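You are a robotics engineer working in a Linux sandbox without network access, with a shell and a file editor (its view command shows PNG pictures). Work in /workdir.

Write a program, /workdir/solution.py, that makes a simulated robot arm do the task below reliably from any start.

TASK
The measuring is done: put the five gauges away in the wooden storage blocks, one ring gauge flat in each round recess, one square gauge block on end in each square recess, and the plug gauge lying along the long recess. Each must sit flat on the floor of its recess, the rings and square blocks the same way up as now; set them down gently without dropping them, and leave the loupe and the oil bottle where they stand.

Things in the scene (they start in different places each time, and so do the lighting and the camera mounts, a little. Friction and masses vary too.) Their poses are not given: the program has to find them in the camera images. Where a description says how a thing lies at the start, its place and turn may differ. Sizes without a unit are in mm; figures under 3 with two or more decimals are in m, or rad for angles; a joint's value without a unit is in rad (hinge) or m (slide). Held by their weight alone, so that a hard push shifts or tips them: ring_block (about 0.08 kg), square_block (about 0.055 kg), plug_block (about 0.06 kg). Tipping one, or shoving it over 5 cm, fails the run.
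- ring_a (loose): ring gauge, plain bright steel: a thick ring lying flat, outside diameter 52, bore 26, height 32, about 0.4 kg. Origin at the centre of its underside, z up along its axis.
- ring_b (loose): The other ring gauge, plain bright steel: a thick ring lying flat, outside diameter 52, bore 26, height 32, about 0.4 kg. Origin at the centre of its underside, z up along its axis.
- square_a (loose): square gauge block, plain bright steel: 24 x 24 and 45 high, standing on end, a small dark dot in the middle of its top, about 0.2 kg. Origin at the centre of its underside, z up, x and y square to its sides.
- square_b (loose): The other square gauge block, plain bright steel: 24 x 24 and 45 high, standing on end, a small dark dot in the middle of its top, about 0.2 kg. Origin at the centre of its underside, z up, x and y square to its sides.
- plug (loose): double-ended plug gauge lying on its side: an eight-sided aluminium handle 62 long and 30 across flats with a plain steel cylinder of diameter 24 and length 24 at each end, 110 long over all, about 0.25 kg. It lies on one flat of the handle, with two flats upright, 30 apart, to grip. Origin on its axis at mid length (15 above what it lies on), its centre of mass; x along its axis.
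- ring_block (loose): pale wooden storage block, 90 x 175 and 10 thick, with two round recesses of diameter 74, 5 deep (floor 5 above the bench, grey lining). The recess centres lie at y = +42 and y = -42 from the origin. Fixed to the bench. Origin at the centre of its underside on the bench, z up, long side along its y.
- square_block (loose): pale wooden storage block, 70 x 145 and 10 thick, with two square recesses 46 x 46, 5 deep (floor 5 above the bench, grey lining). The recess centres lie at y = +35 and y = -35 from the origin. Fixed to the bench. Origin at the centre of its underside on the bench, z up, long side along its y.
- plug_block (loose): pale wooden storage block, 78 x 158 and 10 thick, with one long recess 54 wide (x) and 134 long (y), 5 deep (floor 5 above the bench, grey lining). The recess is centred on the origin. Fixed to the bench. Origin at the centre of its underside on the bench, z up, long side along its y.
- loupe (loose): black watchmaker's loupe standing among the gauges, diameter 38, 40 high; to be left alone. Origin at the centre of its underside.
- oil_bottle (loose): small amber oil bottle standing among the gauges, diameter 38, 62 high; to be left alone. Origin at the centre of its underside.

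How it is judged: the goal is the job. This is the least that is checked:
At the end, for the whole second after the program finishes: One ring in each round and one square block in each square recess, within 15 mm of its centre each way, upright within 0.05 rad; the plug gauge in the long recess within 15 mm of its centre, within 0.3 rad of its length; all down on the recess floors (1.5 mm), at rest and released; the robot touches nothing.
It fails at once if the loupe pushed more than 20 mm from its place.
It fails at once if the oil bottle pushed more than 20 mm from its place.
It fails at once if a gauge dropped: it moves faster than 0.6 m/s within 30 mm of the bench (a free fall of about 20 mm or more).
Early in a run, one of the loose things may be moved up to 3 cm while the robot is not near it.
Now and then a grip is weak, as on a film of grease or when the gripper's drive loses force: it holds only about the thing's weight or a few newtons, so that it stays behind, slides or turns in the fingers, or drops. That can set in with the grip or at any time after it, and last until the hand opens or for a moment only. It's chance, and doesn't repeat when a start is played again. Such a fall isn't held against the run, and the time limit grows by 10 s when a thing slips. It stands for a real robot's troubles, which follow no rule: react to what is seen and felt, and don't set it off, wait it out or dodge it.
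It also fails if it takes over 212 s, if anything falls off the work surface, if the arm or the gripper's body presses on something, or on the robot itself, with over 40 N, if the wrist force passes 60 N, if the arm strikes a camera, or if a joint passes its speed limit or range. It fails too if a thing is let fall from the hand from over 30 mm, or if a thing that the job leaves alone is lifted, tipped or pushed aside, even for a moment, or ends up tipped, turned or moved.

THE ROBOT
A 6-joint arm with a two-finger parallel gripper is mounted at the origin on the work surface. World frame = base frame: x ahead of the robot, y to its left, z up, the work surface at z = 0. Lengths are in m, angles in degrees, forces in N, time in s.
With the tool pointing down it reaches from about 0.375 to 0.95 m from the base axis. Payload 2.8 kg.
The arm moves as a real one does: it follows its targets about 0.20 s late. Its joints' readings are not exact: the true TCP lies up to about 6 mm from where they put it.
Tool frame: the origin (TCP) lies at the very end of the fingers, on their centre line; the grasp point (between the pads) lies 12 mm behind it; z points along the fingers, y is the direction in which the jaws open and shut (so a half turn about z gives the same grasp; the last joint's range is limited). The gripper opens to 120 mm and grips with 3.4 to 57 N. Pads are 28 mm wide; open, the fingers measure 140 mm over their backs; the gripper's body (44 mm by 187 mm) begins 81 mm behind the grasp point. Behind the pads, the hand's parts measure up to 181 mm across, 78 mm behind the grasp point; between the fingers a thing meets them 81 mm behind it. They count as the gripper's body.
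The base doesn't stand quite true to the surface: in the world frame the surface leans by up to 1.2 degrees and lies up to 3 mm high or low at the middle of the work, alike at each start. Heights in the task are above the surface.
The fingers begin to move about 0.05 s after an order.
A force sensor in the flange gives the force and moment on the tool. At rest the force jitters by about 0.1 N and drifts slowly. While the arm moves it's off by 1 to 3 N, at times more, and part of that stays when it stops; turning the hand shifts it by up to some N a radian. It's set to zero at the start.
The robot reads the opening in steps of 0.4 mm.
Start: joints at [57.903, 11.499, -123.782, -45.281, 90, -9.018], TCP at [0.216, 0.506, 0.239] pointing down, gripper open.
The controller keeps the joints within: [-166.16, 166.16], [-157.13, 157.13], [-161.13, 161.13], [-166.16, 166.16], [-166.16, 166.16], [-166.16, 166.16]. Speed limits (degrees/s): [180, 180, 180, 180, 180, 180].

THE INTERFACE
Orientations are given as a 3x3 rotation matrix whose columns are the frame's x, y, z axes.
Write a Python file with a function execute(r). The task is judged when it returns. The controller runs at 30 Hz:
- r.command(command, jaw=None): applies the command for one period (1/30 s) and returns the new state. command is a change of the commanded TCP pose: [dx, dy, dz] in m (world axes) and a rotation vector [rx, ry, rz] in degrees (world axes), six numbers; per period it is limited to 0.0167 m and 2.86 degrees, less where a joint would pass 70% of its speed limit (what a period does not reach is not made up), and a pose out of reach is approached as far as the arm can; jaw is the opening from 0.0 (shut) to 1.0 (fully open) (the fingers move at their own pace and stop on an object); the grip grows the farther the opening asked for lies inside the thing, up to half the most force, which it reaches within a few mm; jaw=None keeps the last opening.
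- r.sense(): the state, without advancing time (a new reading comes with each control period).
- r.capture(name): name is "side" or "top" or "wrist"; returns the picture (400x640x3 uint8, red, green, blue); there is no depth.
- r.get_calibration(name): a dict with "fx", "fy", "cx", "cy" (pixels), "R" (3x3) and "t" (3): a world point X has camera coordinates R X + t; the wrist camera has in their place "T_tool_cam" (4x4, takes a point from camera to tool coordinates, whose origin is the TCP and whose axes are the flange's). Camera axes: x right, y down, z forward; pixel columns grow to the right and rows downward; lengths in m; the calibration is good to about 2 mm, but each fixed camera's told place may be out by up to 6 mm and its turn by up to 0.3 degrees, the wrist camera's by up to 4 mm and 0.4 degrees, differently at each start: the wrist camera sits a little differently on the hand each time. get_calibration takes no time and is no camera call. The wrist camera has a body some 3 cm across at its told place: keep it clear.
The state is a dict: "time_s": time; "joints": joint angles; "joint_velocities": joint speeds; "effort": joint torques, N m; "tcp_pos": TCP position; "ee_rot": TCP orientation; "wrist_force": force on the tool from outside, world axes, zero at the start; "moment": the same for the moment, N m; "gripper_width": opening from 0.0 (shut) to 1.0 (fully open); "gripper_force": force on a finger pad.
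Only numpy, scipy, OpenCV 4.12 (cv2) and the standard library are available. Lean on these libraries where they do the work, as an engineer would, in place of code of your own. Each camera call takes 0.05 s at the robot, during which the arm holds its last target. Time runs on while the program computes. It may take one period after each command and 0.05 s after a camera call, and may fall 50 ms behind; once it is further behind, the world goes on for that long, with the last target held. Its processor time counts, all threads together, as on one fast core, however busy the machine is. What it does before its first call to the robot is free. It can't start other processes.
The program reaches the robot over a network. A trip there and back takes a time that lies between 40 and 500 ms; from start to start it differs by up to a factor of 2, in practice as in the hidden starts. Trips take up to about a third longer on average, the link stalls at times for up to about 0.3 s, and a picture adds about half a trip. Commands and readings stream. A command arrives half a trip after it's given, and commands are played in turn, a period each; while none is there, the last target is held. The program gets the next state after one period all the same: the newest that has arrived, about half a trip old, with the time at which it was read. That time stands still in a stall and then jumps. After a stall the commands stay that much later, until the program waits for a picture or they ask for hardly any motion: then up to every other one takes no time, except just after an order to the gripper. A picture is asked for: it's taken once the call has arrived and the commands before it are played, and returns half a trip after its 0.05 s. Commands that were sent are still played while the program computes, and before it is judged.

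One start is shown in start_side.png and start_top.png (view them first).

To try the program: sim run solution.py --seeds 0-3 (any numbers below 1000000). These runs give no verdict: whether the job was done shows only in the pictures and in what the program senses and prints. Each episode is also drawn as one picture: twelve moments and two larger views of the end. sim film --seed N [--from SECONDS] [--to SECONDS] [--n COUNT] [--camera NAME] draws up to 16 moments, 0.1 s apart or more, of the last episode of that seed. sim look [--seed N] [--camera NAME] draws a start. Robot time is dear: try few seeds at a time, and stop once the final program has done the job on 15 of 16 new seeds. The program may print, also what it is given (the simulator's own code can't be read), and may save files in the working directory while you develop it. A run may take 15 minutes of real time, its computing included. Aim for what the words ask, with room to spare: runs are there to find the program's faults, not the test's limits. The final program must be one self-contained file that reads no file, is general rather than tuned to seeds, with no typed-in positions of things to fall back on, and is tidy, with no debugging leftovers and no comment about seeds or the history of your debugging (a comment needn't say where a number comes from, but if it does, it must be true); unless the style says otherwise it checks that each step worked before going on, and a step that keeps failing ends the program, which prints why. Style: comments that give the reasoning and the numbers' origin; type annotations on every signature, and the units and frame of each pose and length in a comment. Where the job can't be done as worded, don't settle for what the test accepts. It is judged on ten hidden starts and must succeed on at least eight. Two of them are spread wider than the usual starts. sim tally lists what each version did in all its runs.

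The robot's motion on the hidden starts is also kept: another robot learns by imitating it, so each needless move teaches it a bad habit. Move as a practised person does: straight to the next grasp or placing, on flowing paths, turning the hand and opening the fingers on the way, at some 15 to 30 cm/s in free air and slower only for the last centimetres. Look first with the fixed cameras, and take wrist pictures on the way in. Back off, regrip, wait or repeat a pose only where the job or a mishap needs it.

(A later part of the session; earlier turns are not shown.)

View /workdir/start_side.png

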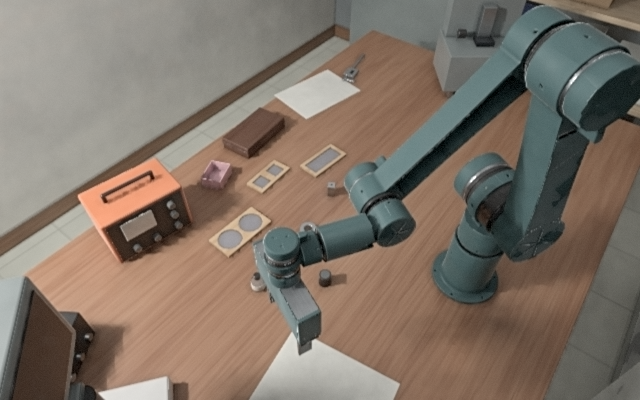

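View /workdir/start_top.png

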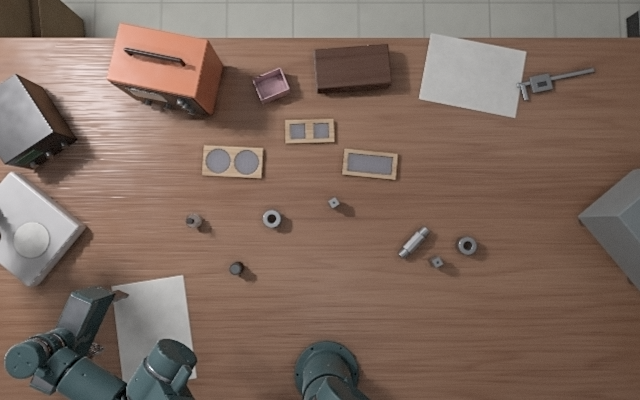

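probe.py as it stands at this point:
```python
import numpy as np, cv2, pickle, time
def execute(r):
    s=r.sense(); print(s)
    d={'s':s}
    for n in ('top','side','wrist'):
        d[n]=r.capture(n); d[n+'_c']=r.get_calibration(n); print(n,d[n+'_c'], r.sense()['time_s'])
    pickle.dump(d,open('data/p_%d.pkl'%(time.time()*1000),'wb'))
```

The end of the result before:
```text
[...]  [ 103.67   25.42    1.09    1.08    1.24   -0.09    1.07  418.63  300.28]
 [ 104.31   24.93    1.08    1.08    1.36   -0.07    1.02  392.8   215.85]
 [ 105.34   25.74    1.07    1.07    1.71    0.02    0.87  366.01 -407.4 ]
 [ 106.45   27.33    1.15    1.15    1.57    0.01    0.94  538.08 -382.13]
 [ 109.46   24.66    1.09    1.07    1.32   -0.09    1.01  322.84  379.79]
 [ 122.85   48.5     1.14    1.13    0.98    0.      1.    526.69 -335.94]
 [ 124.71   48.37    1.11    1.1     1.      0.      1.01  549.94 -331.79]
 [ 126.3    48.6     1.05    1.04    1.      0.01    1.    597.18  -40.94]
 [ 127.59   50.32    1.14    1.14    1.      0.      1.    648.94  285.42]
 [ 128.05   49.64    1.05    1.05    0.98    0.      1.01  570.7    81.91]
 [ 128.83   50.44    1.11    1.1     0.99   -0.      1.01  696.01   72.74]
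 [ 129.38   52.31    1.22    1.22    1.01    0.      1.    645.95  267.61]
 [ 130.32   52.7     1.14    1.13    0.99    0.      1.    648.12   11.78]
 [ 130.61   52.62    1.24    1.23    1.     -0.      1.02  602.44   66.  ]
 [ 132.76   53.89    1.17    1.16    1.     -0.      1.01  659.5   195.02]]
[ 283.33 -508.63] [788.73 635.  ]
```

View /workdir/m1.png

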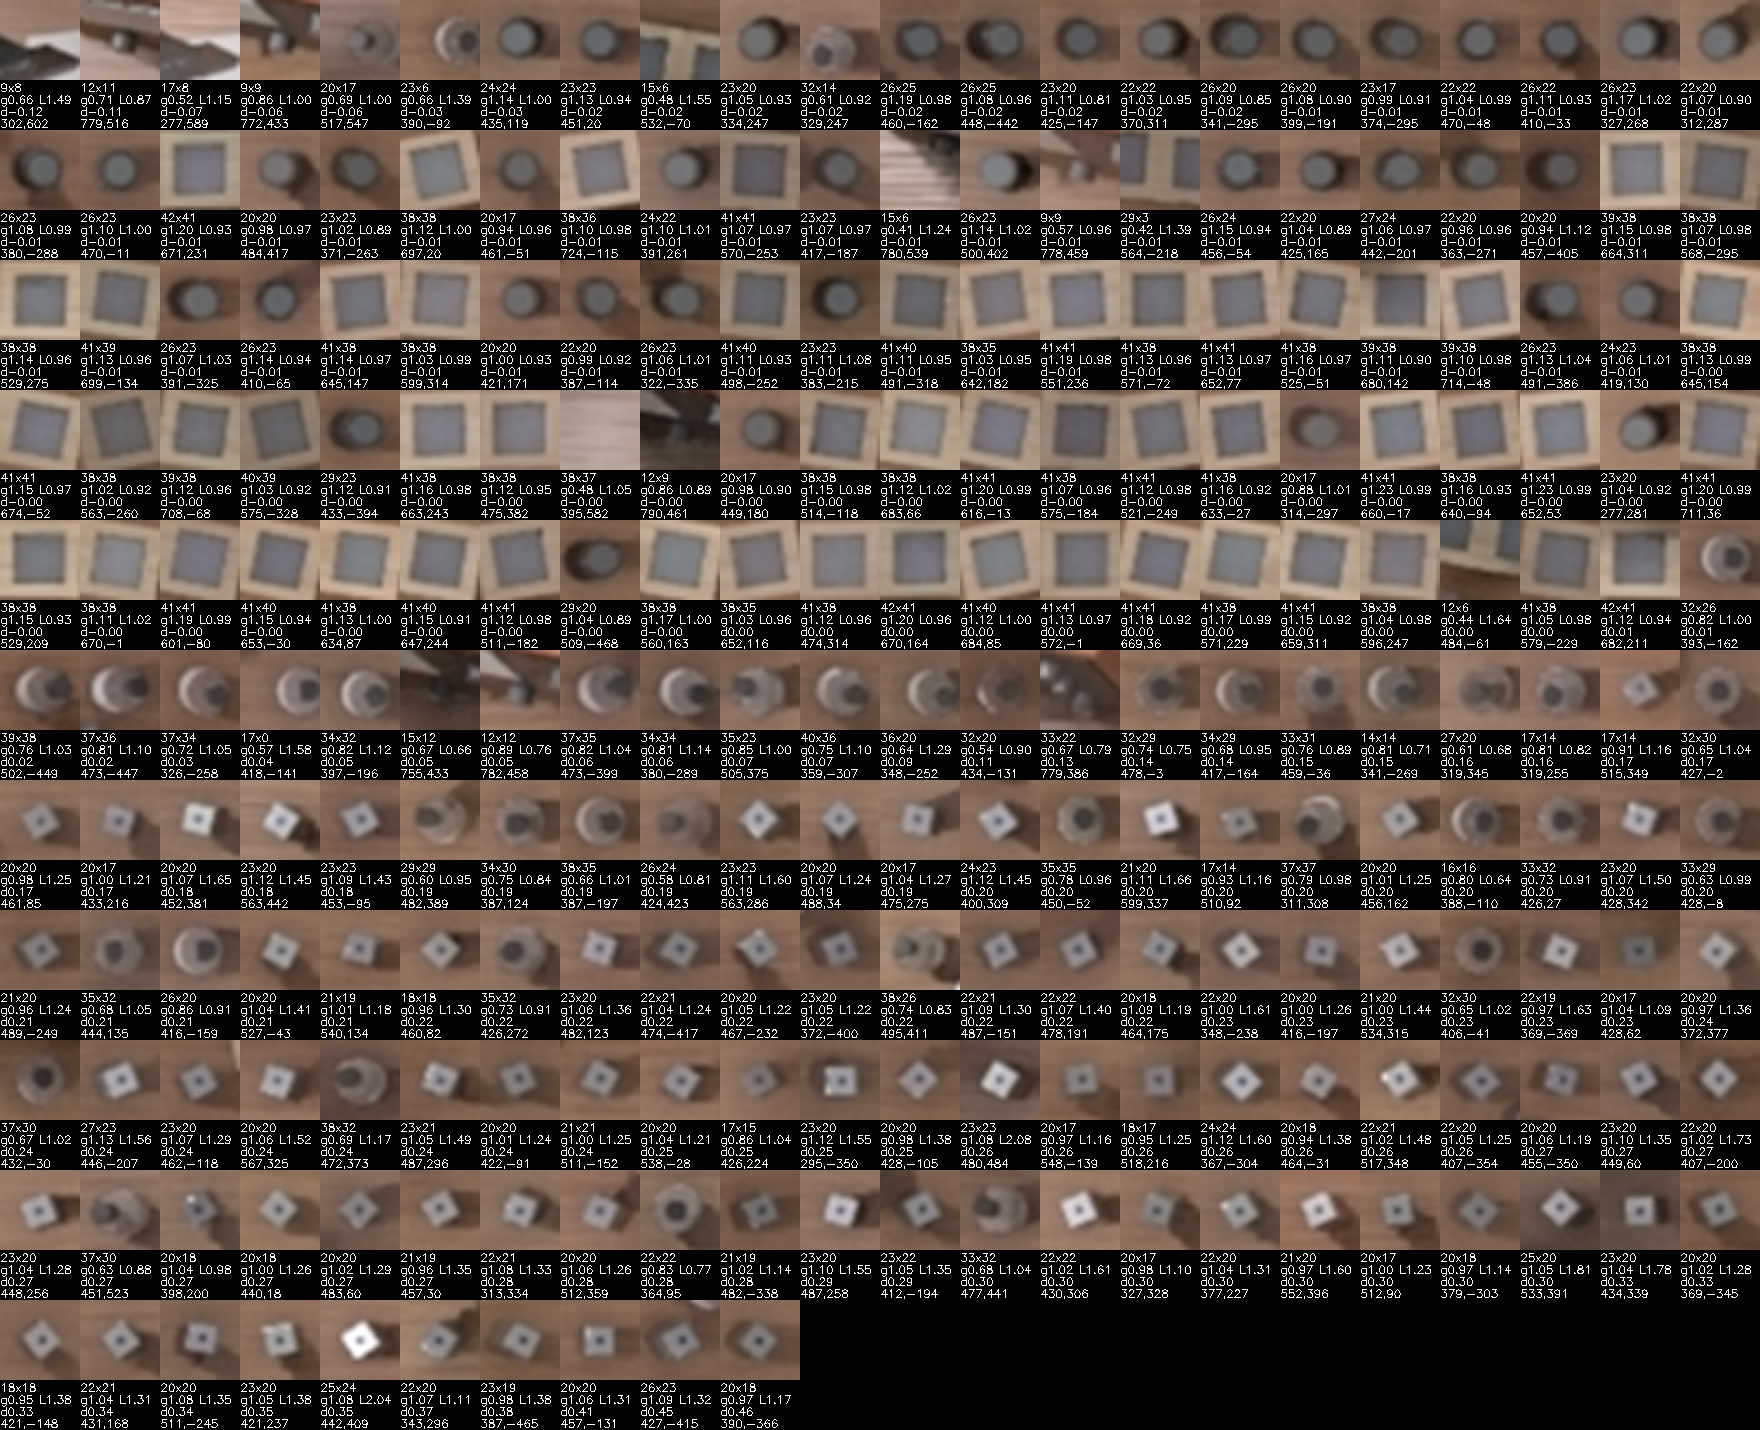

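```bash
cd /workdir; (sed '/^if __name__/,$d' det0.py; cat <<'E'
import time
from scipy.spatial.transform import Rotation as Ro
def down(yaw):
    c,s=np.cos(yaw),np.sin(yaw); return np.array([[c,s,0],[s,-c,0],[0,0,-1.]])
def execute(r):
    s=r.sense(); log=[];pics=[]
    st=dict(p=s['tcp_pos'].copy(),R=s['ee_rot'].copy())
    def step(p,R,jaw=None):
        s=r.command(np.r_[p-st['p'],np.degrees(Ro.from_matrix(R@st['R'].T).as_rotvec())],jaw)
        st['p']=p.copy();st['R']=R;log.append((p.copy(),R,jaw,s));return s
    def move(p,yaw,jaw=None,v=.25):
        p=np.array(p);p0,R0=st['p'],st['R'];w=Ro.from_matrix(down(yaw)@R0.T).as_rotvec()
        n=int(30*max(1.6*np.linalg.norm(p-p0)/v,np.linalg.norm(w)*1.3,.5))
        for i in range(1,n+1):
            u=(1-np.cos(np.pi*i/n))/2; step(p0+(p-p0)*u,Ro.from_rotvec(w*u).as_matrix()@R0,jaw)
    def wait(n,jaw=None):
        for i in range(n): step(st['p'],st['R'],jaw)
    def snap(n,tag):
        a=r.sense();im=r.capture(n);pics.append(dict(n=n,tag=tag,im=im,before=a,after=r.sense(),i=len(log),cal=r.get_calibration(n)))
    snap('top','start');snap('wrist','start')
    B=[b for b in blobs(pics[0]['im'],pics[0]['cal']) if b['xy'][0]<740 and b['a']>15]
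    B.sort(key=lambda b:-b['xy'][1]); last=None
    for b in B:
        p=np.array(b['xy'])/1000
        if last is not None and np.linalg.norm(p-last)<.088 and b['L']<1.02 and b['a']>35: continue
        last=p
        move([*p,.10],0.3,.7); snap('wrist','fly%d'%b['a']); wait(12); snap('wrist','still')
    b=[b for b in B if 42<b['a']<52 and b['gc']<.5]; b=max(b,key=lambda b:b['xy'][1]); p=np.array(b['xy'])/1000
    move([*p,.08],0.3,.75); wait(10);snap('wrist','pre')
    move([*p,.014],0.3,.75,.1); wait(10);snap('wrist','open')
    wait(30,.3);snap('wrist','shut')
    move([*p,.08],0.3,v=.1);wait(10);snap('wrist','held')
    move([*p,.018],0.3,v=.1);wait(15)
    f0=r.sense()['wrist_force'][2]
    for i in range(100):
        s=step(st['p']-[0,0,.005/30],st['R'])
        if s['wrist_force'][2]-f0>15:break
    wait(15);wait(20,.7);move([*p,.1],.3);wait(20,0.0);wait(20,0.0);snap('wrist','empty');snap('top','end');snap('side','end')
    pickle.dump((log,pics),open('data/q.pkl','wb'))
E
) > probe.py; sim run probe.py --seeds 0
python3 - <<'E'
import pickle,numpy as np,cv2
np.set_printoptions(precision=2,suppress=True,linewidth=170)
log,pics=pickle.load(open('/workdir/data/q.pkl','rb'))
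for p in pics:
    i=p['i']
    print(p['tag'],i,'t %.2f %.2f'%(p['before']['time_s'],p['after']['time_s']), *( [(p['after']['tcp_pos']-log[i-1][0])*1000,(p['before']['tcp_pos']-log[i-1][0])*1000,p['after']['wrist_force'],p['after']['gripper_width']*120,'next t %.2f'%log[min(i,len(log)-1)][3]['time_s']] if i else []))
W=[p['im'][...,::-1] for p in pics if p['tag'] in('still','pre','open','shut','held','empty')]
while len(W)%9:W.append(W[0]*0)
for k in range(len(W)//9): cv2.imwrite(f'/workdir/m{k+1}.png',np.vstack([np.hstack(W[k*9+j*3:k*9+j*3+3]) for j in range(3)]))
i0=[p['i'] for p in pics if p['tag']=='open'][0]
for i in list(range(i0-25,i0+25))+list(range(i0+25,len(log),3)):
    p,R,j,s=log[i];print(i,'%.2f'%s['time_s'],j,'%.1f'%(p[2]*1000),s['tcp_pos']*1000,s['wrist_force'],s['moment'],'%.1f %.1f'%(s['gripper_width']*120,s['gripper_force']))
E
```

View /workdir/m1.png

View /workdir/m2.png

```text
seed 0: ran (46.14 s)
  peaks (forces smoothed over 0.04 s; joint_speed as a share of its limit): {'wrist_N': 12.25, 'joint_speed': 0.25}
seed 0 drawn, picture: /workdir/pics/film_2_0.png
1 run
start 0 t 0.00 0.27
start 0 t 0.27 0.68
fly34 66 t 2.89 3.32 [-0.91  2.16  4.21] [-31.22  14.69  16.79] [ 2.64 -2.35 -0.21] 84.09393737508327 next t 3.36
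still 78 t 3.73 4.17 [0.91 1.47 3.71] [0.8  1.61 3.8 ] [ 1.81 -1.76 -0.21] 84.09393737508327 next t 4.20
fly48 112 t 5.31 5.72 [5.9  1.62 3.51] [65.4   6.29  2.82] [ 3.98 -2.67  0.62] 84.09393737508327 next t 5.76
still 124 t 6.12 6.55 [0.97 1.48 3.73] [1.34 1.52 3.75] [ 3.67 -1.89 -0.38] 84.09393737508327 next t 6.58
fly64 181 t 8.44 8.89 [-1.02  0.77  3.08] [-41.82   2.49   2.75] [ 2.47 -1.95 -0.08] 84.09393737508327 next t 8.93
still 193 t 9.30 9.72 [0.88 1.46 3.7 ] [0.72 1.43 3.62] [ 2.27 -2.62 -0.17] 84.09393737508327 next t 9.74
fly23 230 t 10.93 11.38 [4.5  3.17 3.  ] [60.21 32.43  1.61] [ 2.57 -1.91  0.2 ] 84.09393737508327 next t 11.42
still 242 t 11.78 12.19 [0.92 1.52 3.7 ] [1.18 1.64 3.68] [ 3.95 -1.89 -0.51] 84.09393737508327 next t 12.22
fly40 285 t 13.62 14.05 [-1.37  2.15  3.45] [-42.92  25.04   3.96] [ 2.63 -1.39 -0.15] 84.09393737508327 next t 14.08
still 297 t 14.45 14.88 [0.9  1.49 3.69] [0.7  1.61 3.67] [ 2.51 -2.24 -0.2 ] 84.09393737508327 next t 14.91
fly20 336 t 16.18 16.61 [2.6  3.48 3.66] [30.76 48.38  2.63] [ 3.12 -1.58 -0.43] 84.09393737508327 next t 16.65
still 348 t 17.01 17.43 [0.92 1.51 3.68] [1.06 1.72 3.73] [ 3.35 -2.26 -0.35] 84.09393737508327 next t 17.47
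fly128 372 t 18.22 18.62 [-2.54  3.76  5.87] [-54.09  49.28   6.71] [ 2.3  -1.01 -1.08] 84.09393737508327 next t 18.66
still 384 t 19.03 19.44 [0.87 1.47 3.7 ] [0.72 1.7  3.89] [ 3.04 -1.97 -0.29] 84.09393737508327 next t 19.48
fly105 445 t 21.51 21.94 [2.91 1.88 3.88] [38.08 16.65  4.23] [ 3.22 -1.5   0.42] 84.09393737508327 next t 21.99
still 457 t 22.35 22.81 [0.94 1.5  3.69] [1.11 1.5  3.75] [ 3.12 -1.72 -0.13] 84.09393737508327 next t 22.83
fly25 474 t 23.38 23.81 [-1.72  6.01  6.81] [-38.15  70.28   5.59] [ 3.71 -1.95  0.17] 84.09393737508327 next t 23.81
still 486 t 24.06 24.73 [0.89 1.48 3.7 ] [0.4  2.27 4.31] [ 2.74 -2.06  0.42] 84.09393737508327 next t 24.76
fly47 502 t 25.27 25.65 [0.94 8.2  3.55] [ 3.34 77.31  3.44] [ 3.09 -2.6  -0.19] 84.09393737508327 next t 25.68
still 514 t 26.05 26.42 [0.94 1.55 3.7 ] [1.01 1.98 3.61] [ 2.85 -2.15  0.01] 84.09393737508327 next t 26.49
pre 672 t 31.73 32.30 [0.92 1.29 3.67] [ 1.55 -7.66  3.95] [ 3.31 -2.47  0.32] 90.07395069953363 next t 32.33
open 713 t 33.66 34.06 [1.04 1.57 3.96] [0.63 1.22 6.6 ] [ 3.21 -2.37  0.83] 90.07395069953363 next t 34.07
shut 743 t 35.08 35.50 [0.83 1.68 3.74] [0.84 1.69 3.75] [ 2.56 -1.64  0.94] 50.45636242504996 next t 35.53
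held 784 t 36.89 37.29 [0.76 1.37 3.39] [1.37 1.88 1.13] [ 3.08 -2.38 -4.81] 50.45636242504996 next t 37.31
empty 970 t 43.50 43.88 [0.88 1.49 3.7 ] [0.87 1.48 3.66] [ 2.99 -1.81 -0.27] 0.37375083277814786 next t 43.50
end 970 t 43.88 44.31 [0.88 1.49 3.7 ] [0.88 1.49 3.7 ] [ 3.05 -1.48 -0.13] 0.37375083277814786 next t 43.50
end 970 t 44.31 44.72 [0.88 1.5  3.7 ] [0.88 1.49 3.7 ] [ 2.98 -1.58 -0.38] 0.37375083277814786 next t 43.50
688 32.83 0.75 42.0 [324.29 360.31  80.68] [ 2.95 -2.28  0.54] [-0.07 -0.07 -0.02] 90.1 0.0
689 32.85 0.75 38.7 [324.04 360.11  79.65] [ 1.98 -2.23 -0.11] [-0.07 -0.05 -0.02] 90.1 0.0
690 32.88 0.75 35.5 [324.06 360.11  78.41] [ 2.89 -2.3   0.39] [-0.06 -0.06 -0.03] 90.1 0.0
691 32.95 0.75 32.5 [324.62 360.53  75.72] [ 3.4  -2.48  0.3 ] [-0.09 -0.09 -0.03] 90.1 0.0
692 32.98 0.75 29.5 [324.78 360.7   73.8 ] [ 3.01 -1.96  1.23] [-0.06 -0.1  -0.04] 90.1 0.0
693 33.02 0.75 26.8 [324.95 360.81  71.62] [ 2.61 -2.01  0.32] [-0.07 -0.09 -0.02] 90.1 0.0
694 33.05 0.75 24.3 [325.08 360.89  69.23] [ 3.17 -1.95  1.16] [-0.07 -0.08 -0.03] 90.1 0.0
695 33.10 0.75 22.0 [325.14 360.99  65.22] [ 2.56 -1.22  1.14] [-0.05 -0.07 -0.03] 90.1 0.0
696 33.13 0.75 19.9 [325.18 360.98  62.29] [ 3.86 -1.37 -0.68] [-0.06 -0.09 -0.04] 90.1 0.0
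697 33.14 0.75 18.1 [325.18 360.97  61.54] [ 4.22 -1.6  -0.46] [-0.08 -0.1  -0.03] 90.1 0.0
698 33.17 0.75 16.7 [325.14 360.96  58.43] [ 4.09 -2.41  1.41] [-0.08 -0.09 -0.04] 90.1 0.0
699 33.23 0.75 15.5 [325.12 360.94  52.87] [ 3.37 -2.06  0.51] [-0.08 -0.08 -0.03] 90.1 0.0
700 33.27 0.75 14.7 [325.11 360.92  49.61] [ 4.37 -1.53  0.42] [-0.06 -0.09 -0.05] 90.1 0.0
701 33.30 0.75 14.2 [325.1  360.91  46.37] [ 3.97 -1.59  0.66] [-0.06 -0.11 -0.05] 90.1 0.0
702 33.33 0.75 14.0 [325.08 360.89  43.95] [ 4.01 -1.84 -0.03] [-0.05 -0.12 -0.04] 90.1 0.0
703 33.36 None 14.0 [325.06 360.87  40.8 ] [ 4.   -2.29  1.15] [-0.06 -0.11 -0.03] 90.1 0.0
704 33.40 None 14.0 [325.05 360.86  37.  ] [ 3.14 -1.87  0.11] [-0.07 -0.1  -0.03] 90.1 0.0
705 33.43 None 14.0 [325.01 360.83  34.06] [ 3.01 -2.39  0.96] [-0.07 -0.08 -0.04] 90.1 0.0
706 33.45 None 14.0 [324.99 360.82  32.67] [ 2.7  -1.04 -0.17] [-0.05 -0.09 -0.03] 90.1 0.0
707 33.48 None 14.0 [324.96 360.79  30.65] [ 2.65 -1.23  0.24] [-0.04 -0.07 -0.03] 90.1 0.0
708 33.53 None 14.0 [324.99 360.81  26.59] [ 2.53 -2.09  0.3 ] [-0.07 -0.08 -0.03] 90.1 0.0
709 33.57 None 14.0 [325.03 360.84  24.63] [ 3.37 -2.38  0.19] [-0.09 -0.09 -0.04] 90.1 0.0
710 33.60 None 14.0 [325.07 360.86  22.93] [ 3.94 -2.62 -0.01] [-0.08 -0.1  -0.03] 90.1 0.0
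711 33.63 None 14.0 [325.07 360.87  21.49] [ 3.26 -1.69 -0.33] [-0.06 -0.09 -0.03] 90.1 0.0
712 33.66 None 14.0 [325.08 360.87  20.6 ] [ 3.32 -2.39 -0.08] [-0.08 -0.09 -0.03] 90.1 0.0
713 34.07 0.3 14.0 [325.5  361.22  17.96] [ 2.56 -2.39  0.41] [-0.07 -0.08 -0.04] 90.1 0.0
714 34.10 0.3 14.0 [325.48 361.23  17.93] [ 2.86 -2.33  0.59] [-0.07 -0.08 -0.03] 90.1 0.0
715 34.16 0.3 14.0 [325.46 361.19  17.89] [ 2.8  -2.42  1.11] [-0.08 -0.08 -0.03] 90.1 0.0
716 34.19 0.3 14.0 [325.45 361.2   17.86] [ 2.88 -2.27  0.79] [-0.08 -0.08 -0.02] 90.1 0.0
717 34.22 0.3 14.0 [325.46 361.18  17.85] [ 2.6  -2.28  0.64] [-0.07 -0.08 -0.04] 90.1 0.0
718 34.25 0.3 14.0 [325.44 361.19  17.83] [ 2.72 -2.48  0.9 ] [-0.08 -0.08 -0.04] 90.1 0.0
719 34.30 0.3 14.0 [325.43 361.18  17.8 ] [ 2.97 -2.35  0.66] [-0.08 -0.08 -0.03] 90.1 0.0
720 34.32 0.3 14.0 [325.45 361.17  17.8 ] [ 2.99 -2.38  0.33] [-0.07 -0.08 -0.03] 90.1 0.0
721 34.34 0.3 14.0 [325.43 361.17  17.78] [ 3.35 -2.17  0.77] [-0.08 -0.09 -0.03] 90.1 0.0
722 34.38 0.3 14.0 [325.41 361.16  17.76] [ 3.24 -2.31  0.58] [-0.08 -0.08 -0.03] 87.8 0.0
723 34.43 0.3 14.0 [325.4  361.17  17.76] [ 3.06 -2.21  0.74] [-0.09 -0.09 -0.03] 76.6 0.0
724 34.48 0.3 14.0 [325.39 361.15  17.73] [ 3.02 -2.29  0.71] [-0.08 -0.08 -0.04] 65.8 0.0
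725 34.51 0.3 14.0 [325.41 361.13  17.74] [ 3.05 -2.69  0.77] [-0.07 -0.09 -0.03] 56.8 0.0
726 34.52 0.3 14.0 [325.4  361.16  17.73] [ 3.59 -2.9   0.93] [-0.02 -0.11 -0.03] 52.0 0.7
727 34.56 0.3 14.0 [325.31 361.32  17.74] [ 2.54 -1.41 -0.34] [ 0.06 -0.1  -0.03] 50.5 28.5
728 34.60 0.3 14.0 [325.29 361.33  17.75] [ 2.33 -1.57  0.56] [ 0.06 -0.01 -0.01] 50.5 28.5
729 34.63 0.3 14.0 [325.3  361.33  17.75] [ 2.33 -1.48  0.61] [ 0.04 -0.02 -0.02] 50.5 28.5
730 34.67 0.3 14.0 [325.26 361.32  17.74] [ 2.85 -1.43  0.7 ] [ 0.04 -0.06 -0.02] 50.5 28.5
731 34.71 0.3 14.0 [325.29 361.33  17.74] [ 2.4  -1.49  0.87] [ 0.06 -0.   -0.01] 50.5 28.5
732 34.74 0.3 14.0 [325.27 361.33  17.73] [ 2.61 -1.27  0.97] [ 0.05 -0.04 -0.02] 50.5 28.5
733 34.75 0.3 14.0 [325.28 361.33  17.75] [ 2.7  -1.47  0.64] [ 0.05 -0.04 -0.02] 50.5 28.5
734 34.77 0.3 14.0 [325.27 361.32  17.73] [ 2.83 -1.4   0.97] [ 0.05 -0.02 -0.02] 50.5 28.5
735 34.81 0.3 14.0 [325.28 361.33  17.73] [ 2.78 -1.56  0.74] [ 0.05 -0.03 -0.02] 50.5 28.5
736 34.88 0.3 14.0 [325.29 361.31  17.74] [ 2.51 -1.22  1.18] [ 0.04 -0.02 -0.02] 50.5 28.5
737 34.91 0.3 14.0 [325.28 361.32  17.72] [ 2.61 -1.53  0.85] [ 0.05 -0.02 -0.03] 50.5 28.5
738 34.94 0.3 14.0 [325.27 361.31  17.73] [ 2.69 -1.58  0.44] [ 0.05 -0.04 -0.01] 50.5 28.5
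741 35.03 0.3 14.0 [325.27 361.31  17.72] [ 2.38 -1.47  0.64] [ 0.04 -0.02 -0.02] 50.5 28.5
744 35.57 None 14.7 [325.29 361.32  17.73] [ 2.33 -1.55  0.81] [ 0.04 -0.01 -0.02] 50.5 28.5
747 35.68 None 18.1 [325.28 361.33  17.73] [ 2.35 -1.8   0.53] [ 0.03 -0.01 -0.02] 50.5 28.5
750 35.79 None 24.3 [325.28 361.31  17.73] [ 2.45 -1.33  0.93] [ 0.03 -0.02 -0.01] 50.5 28.5
753 35.88 None 32.5 [325.27 361.33  17.75] [ 2.26 -1.85  0.75] [ 0.03 -0.01 -0.02] 50.5 28.5
756 35.95 None 42.0 [325.27 361.32  17.73] [ 2.45 -1.51  0.92] [ 0.04 -0.02 -0.02] 50.5 28.5
759 36.06 None 52.0 [324.98 360.61  18.07] [ 3.13 -2.51 -5.15] [-0.19 -0.04 -0.04] 50.5 28.5
762 36.18 None 61.5 [326.83 362.1   24.72] [ 3.31 -1.84 -5.85] [-0.07 -0.14 -0.03] 50.5 28.5
765 36.29 None 69.7 [326.4  362.02  33.14] [ 2.23 -1.61 -5.9 ] [-0.05 -0.01 -0.03] 50.5 28.5
768 36.34 None 75.9 [326.15 361.65  37.52] [ 2.39 -3.32 -5.49] [-0.15 -0.04 -0.03] 50.5 28.5
771 36.49 None 79.3 [326.32 361.85  52.12] [ 2.6  -2.47 -5.68] [-0.1  -0.05 -0.02] 50.5 28.5
774 36.58 None 80.0 [326.34 361.89  60.91] [ 3.37 -1.8  -4.45] [-0.08 -0.06 -0.03] 50.5 28.5
777 36.67 None 80.0 [326.32 361.93  68.95] [ 3.56 -2.22 -5.11] [-0.08 -0.05 -0.02] 50.5 28.5
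780 36.78 None 80.0 [326.08 361.75  76.47] [ 3.04 -1.71 -4.34] [-0.08 -0.05 -0.03] 50.5 28.5
783 36.89 None 80.0 [325.82 361.53  81.13] [ 3.53 -1.8  -4.5 ] [-0.07 -0.08 -0.04] 50.5 28.5
786 37.39 None 78.4 [325.25 361.05  83.51] [ 3.02 -2.91 -5.14] [-0.11 -0.07 -0.03] 50.5 28.5
789 37.48 None 73.7 [325.28 361.06  83.58] [ 3.31 -2.85 -4.8 ] [-0.11 -0.06 -0.03] 50.5 28.5
792 37.59 None 66.4 [325.29 361.07  83.62] [ 3.51 -2.8  -4.74] [-0.1  -0.07 -0.04] 50.5 28.5
795 37.69 None 57.3 [325.28 361.07  83.62] [ 3.2  -2.77 -4.91] [-0.11 -0.06 -0.04] 50.5 28.5
798 37.77 None 47.3 [325.3  361.08  83.62] [ 3.07 -2.91 -4.49] [-0.12 -0.05 -0.03] 50.5 28.5
801 37.89 None 37.5 [325.54 361.24  80.89] [ 2.93 -2.42 -3.4 ] [-0.1  -0.05 -0.03] 50.5 28.5
804 38.00 None 28.9 [325.12 360.82  73.72] [ 2.89 -1.61 -3.69] [-0.07 -0.05 -0.03] 50.5 28.5
807 38.09 None 22.4 [324.15 360.04  65.29] [ 3.36 -2.52 -3.31] [-0.09 -0.08 -0.03] 50.5 28.5
810 38.20 None 18.7 [322.48 358.75  54.19] [ 3.21 -2.37 -3.19] [-0.09 -0.06 -0.04] 50.5 28.5
813 38.26 None 18.0 [322.03 358.43  48.27] [ 2.55 -1.61 -5.36] [-0.08 -0.05 -0.03] 50.5 28.5
816 38.40 None 18.0 [322.28 358.61  35.61] [ 2.78 -2.91 -4.47] [-0.09 -0.06 -0.03] 50.5 28.5
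819 38.50 None 18.0 [322.89 359.06  28.6 ] [ 2.61 -1.76 -4.85] [-0.06 -0.05 -0.02] 50.5 28.5
822 38.58 None 18.0 [323.89 359.81  24.91] [ 2.72 -1.9  -4.68] [-0.06 -0.07 -0.03] 50.5 28.5
825 38.70 None 18.0 [324.55 360.37  22.47] [ 3.43 -1.91 -4.86] [-0.06 -0.07 -0.03] 50.5 28.5
828 38.78 None 17.8 [325.03 360.73  22.14] [ 3.36 -2.55 -4.56] [-0.09 -0.06 -0.02] 50.5 28.5
831 38.88 None 17.3 [325.3  360.95  22.03] [ 3.07 -2.21 -4.63] [-0.08 -0.07 -0.03] 50.5 28.5
834 38.97 None 16.8 [325.39 361.02  21.96] [ 3.28 -1.82 -4.73] [-0.07 -0.07 -0.03] 50.5 28.5
837 39.09 None 16.3 [325.44 361.03  21.86] [ 3.01 -1.46 -4.45] [-0.06 -0.05 -0.03] 50.5 28.5
840 39.19 None 15.8 [325.48 361.08  21.66] [ 3.01 -1.53 -4.76] [-0.06 -0.06 -0.04] 50.5 28.5
843 39.28 None 15.3 [325.44 361.05  21.24] [ 2.67 -2.16 -4.39] [-0.09 -0.05 -0.03] 50.5 28.5
846 39.40 None 14.8 [325.42 361.02  20.64] [ 3.13 -1.92 -4.17] [-0.06 -0.06 -0.03] 50.5 28.5
849 39.49 None 14.3 [325.39 361.03  20.26] [ 2.88 -1.91 -4.41] [-0.07 -0.06 -0.03] 50.5 28.5
852 39.59 None 13.8 [325.43 361.05  19.84] [ 3.18 -1.66 -4.29] [-0.06 -0.07 -0.03] 50.5 28.5
855 39.70 None 13.3 [325.42 361.03  19.3 ] [ 3.06 -1.78 -3.83] [-0.05 -0.06 -0.03] 50.5 28.5
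858 39.80 None 12.8 [325.43 361.04  18.82] [ 2.78 -1.61 -4.11] [-0.06 -0.06 -0.03] 50.5 28.5
861 39.89 None 12.3 [325.42 361.06  18.37] [ 2.9  -1.54 -3.91] [-0.05 -0.06 -0.03] 50.5 28.5
864 39.99 None 11.8 [325.46 361.07  17.9 ] [ 3.01 -2.24 -2.97] [-0.13  0.03 -0.02] 50.5 28.5
867 40.06 None 11.3 [325.7  361.3   17.87] [ 2.35 -2.18 -2.36] [-0.12  0.04 -0.02] 50.5 28.5
870 40.19 None 10.8 [326.29 361.68  17.78] [ 3.07 -2.6   1.55] [-0.13  0.02 -0.03] 50.5 28.5
873 40.27 None 10.3 [326.62 361.84  17.72] [ 1.82 -3.83  5.62] [-0.34  0.17 -0.06] 50.5 28.5
876 40.38 None 9.8 [326.89 362.06  17.6 ] [ 1.23 -3.75  9.01] [-0.44  0.26 -0.07] 50.5 28.5
879 40.49 None 9.7 [327.19 362.23  17.42] [ 0.55 -4.06 11.07] [-0.51  0.36 -0.07] 50.5 28.5
882 40.58 None 9.7 [327.39 362.34  17.15] [ 0.81 -3.88 11.61] [-0.5   0.31 -0.09] 50.5 28.5
885 40.67 None 9.7 [327.57 362.42  16.82] [ 0.85 -3.99 12.08] [-0.51  0.25 -0.09] 50.5 28.5
888 40.77 None 9.7 [327.74 362.47  16.4 ] [ 1.11 -3.97 12.12] [-0.51  0.18 -0.08] 50.5 28.5
891 40.89 None 9.7 [327.87 362.51  16.06] [ 0.89 -3.4  12.18] [-0.49  0.16 -0.08] 50.5 28.5
894 40.98 0.7 9.7 [327.9  362.52  15.97] [ 0.93 -3.89 12.13] [-0.5   0.15 -0.08] 50.5 28.5
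897 41.08 0.7 9.7 [327.91 362.53  15.95] [ 0.62 -4.04 12.57] [-0.54  0.19 -0.09] 50.5 28.5
900 41.18 0.7 9.7 [327.92 362.53  15.94] [ 1.04 -4.04 12.19] [-0.53  0.16 -0.08] 50.5 28.5
903 41.29 0.7 9.7 [326.2  361.68  14.16] [ 2.25 -2.87 -0.99] [-0.13  0.   -0.04] 60.2 0.0
906 41.38 0.7 9.7 [326.86 362.11  14.53] [ 3.77 -1.84  0.16] [-0.05 -0.12 -0.03] 79.2 0.0
909 41.50 0.7 9.7 [326.82 362.01  14.53] [ 2.75 -1.3   0.08] [-0.05 -0.1  -0.03] 83.7 0.0
912 41.60 0.7 9.7 [326.54 361.86  14.3 ] [ 3.16 -1.38 -0.06] [-0.07 -0.08 -0.03] 84.1 0.0
915 41.69 None 16.4 [326.5  361.86  14.27] [ 2.37 -1.57  0.08] [-0.05 -0.04 -0.03] 84.1 0.0
918 41.79 None 34.7 [326.63 361.95  14.36] [ 2.73 -1.66  0.61] [-0.07 -0.09 -0.03] 84.1 0.0
921 41.89 None 59.0 [326.13 361.58  13.85] [ 2.83 -1.76 -0.05] [-0.08 -0.09 -0.03] 84.1 0.0
924 42.00 None 82.1 [325.63 361.22  13.31] [ 3.71 -2.29  0.48] [-0.08 -0.1  -0.03] 84.1 0.0
927 42.08 None 96.9 [324.23 360.15  13.61] [ 3.17 -2.08 -2.4 ] [-0.13 -0.05 -0.03] 84.1 0.0
930 42.20 0.0 100.0 [325.68 361.3   29.38] [ 3.48 -0.74 -1.26] [-0.05 -0.1  -0.03] 84.1 0.0
933 42.29 0.0 100.0 [325.68 361.46  46.41] [ 3.61 -2.26 -0.55] [-0.08 -0.09 -0.03] 84.1 0.0
936 42.40 0.0 100.0 [326.68 362.26  70.43] [ 2.84 -2.02 -0.36] [-0.08 -0.09 -0.03] 84.1 0.0
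939 42.50 0.0 100.0 [327.42 362.86  88.87] [ 2.53 -2.77  0.79] [-0.07 -0.09 -0.03] 83.0 0.0
942 42.58 0.0 100.0 [327.41 362.8   97.33] [ 3.06 -2.16  0.66] [-0.06 -0.11 -0.03] 66.2 0.0
945 42.69 0.0 100.0 [326.08 361.75 100.77] [ 3.77 -1.77 -0.4 ] [-0.09 -0.12 -0.03] 36.6 0.0
948 42.78 0.0 100.0 [325.4  361.21 101.72] [ 3.65 -1.49 -0.15] [-0.06 -0.1  -0.04] 10.8 0.0
951 42.90 0.0 100.0 [325.23 361.06 102.51] [ 3.28 -1.35 -0.31] [-0.05 -0.09 -0.03] 1.1 0.0
954 43.00 0.0 100.0 [325.24 361.04 102.97] [ 3.01 -1.91 -0.05] [-0.06 -0.08 -0.04] 0.4 0.0
957 43.06 0.0 100.0 [325.26 361.07 103.16] [ 2.96 -1.9  -0.09] [-0.06 -0.07 -0.03] 0.4 0.0
960 43.19 0.0 100.0 [325.29 361.09 103.45] [ 3.14 -1.71 -0.16] [-0.07 -0.09 -0.03] 0.4 0.0
963 43.29 0.0 100.0 [325.31 361.13 103.58] [ 3.15 -1.84 -0.12] [-0.07 -0.1  -0.03] 0.4 0.0
966 43.37 0.0 100.0 [325.32 361.13 103.62] [ 3.05 -1.62 -0.37] [-0.06 -0.08 -0.03] 0.4 0.0
969 43.50 0.0 100.0 [325.32 361.13 103.66] [ 3.3  -1.64 -0.28] [-0.06 -0.09 -0.03] 0.4 0.0
```

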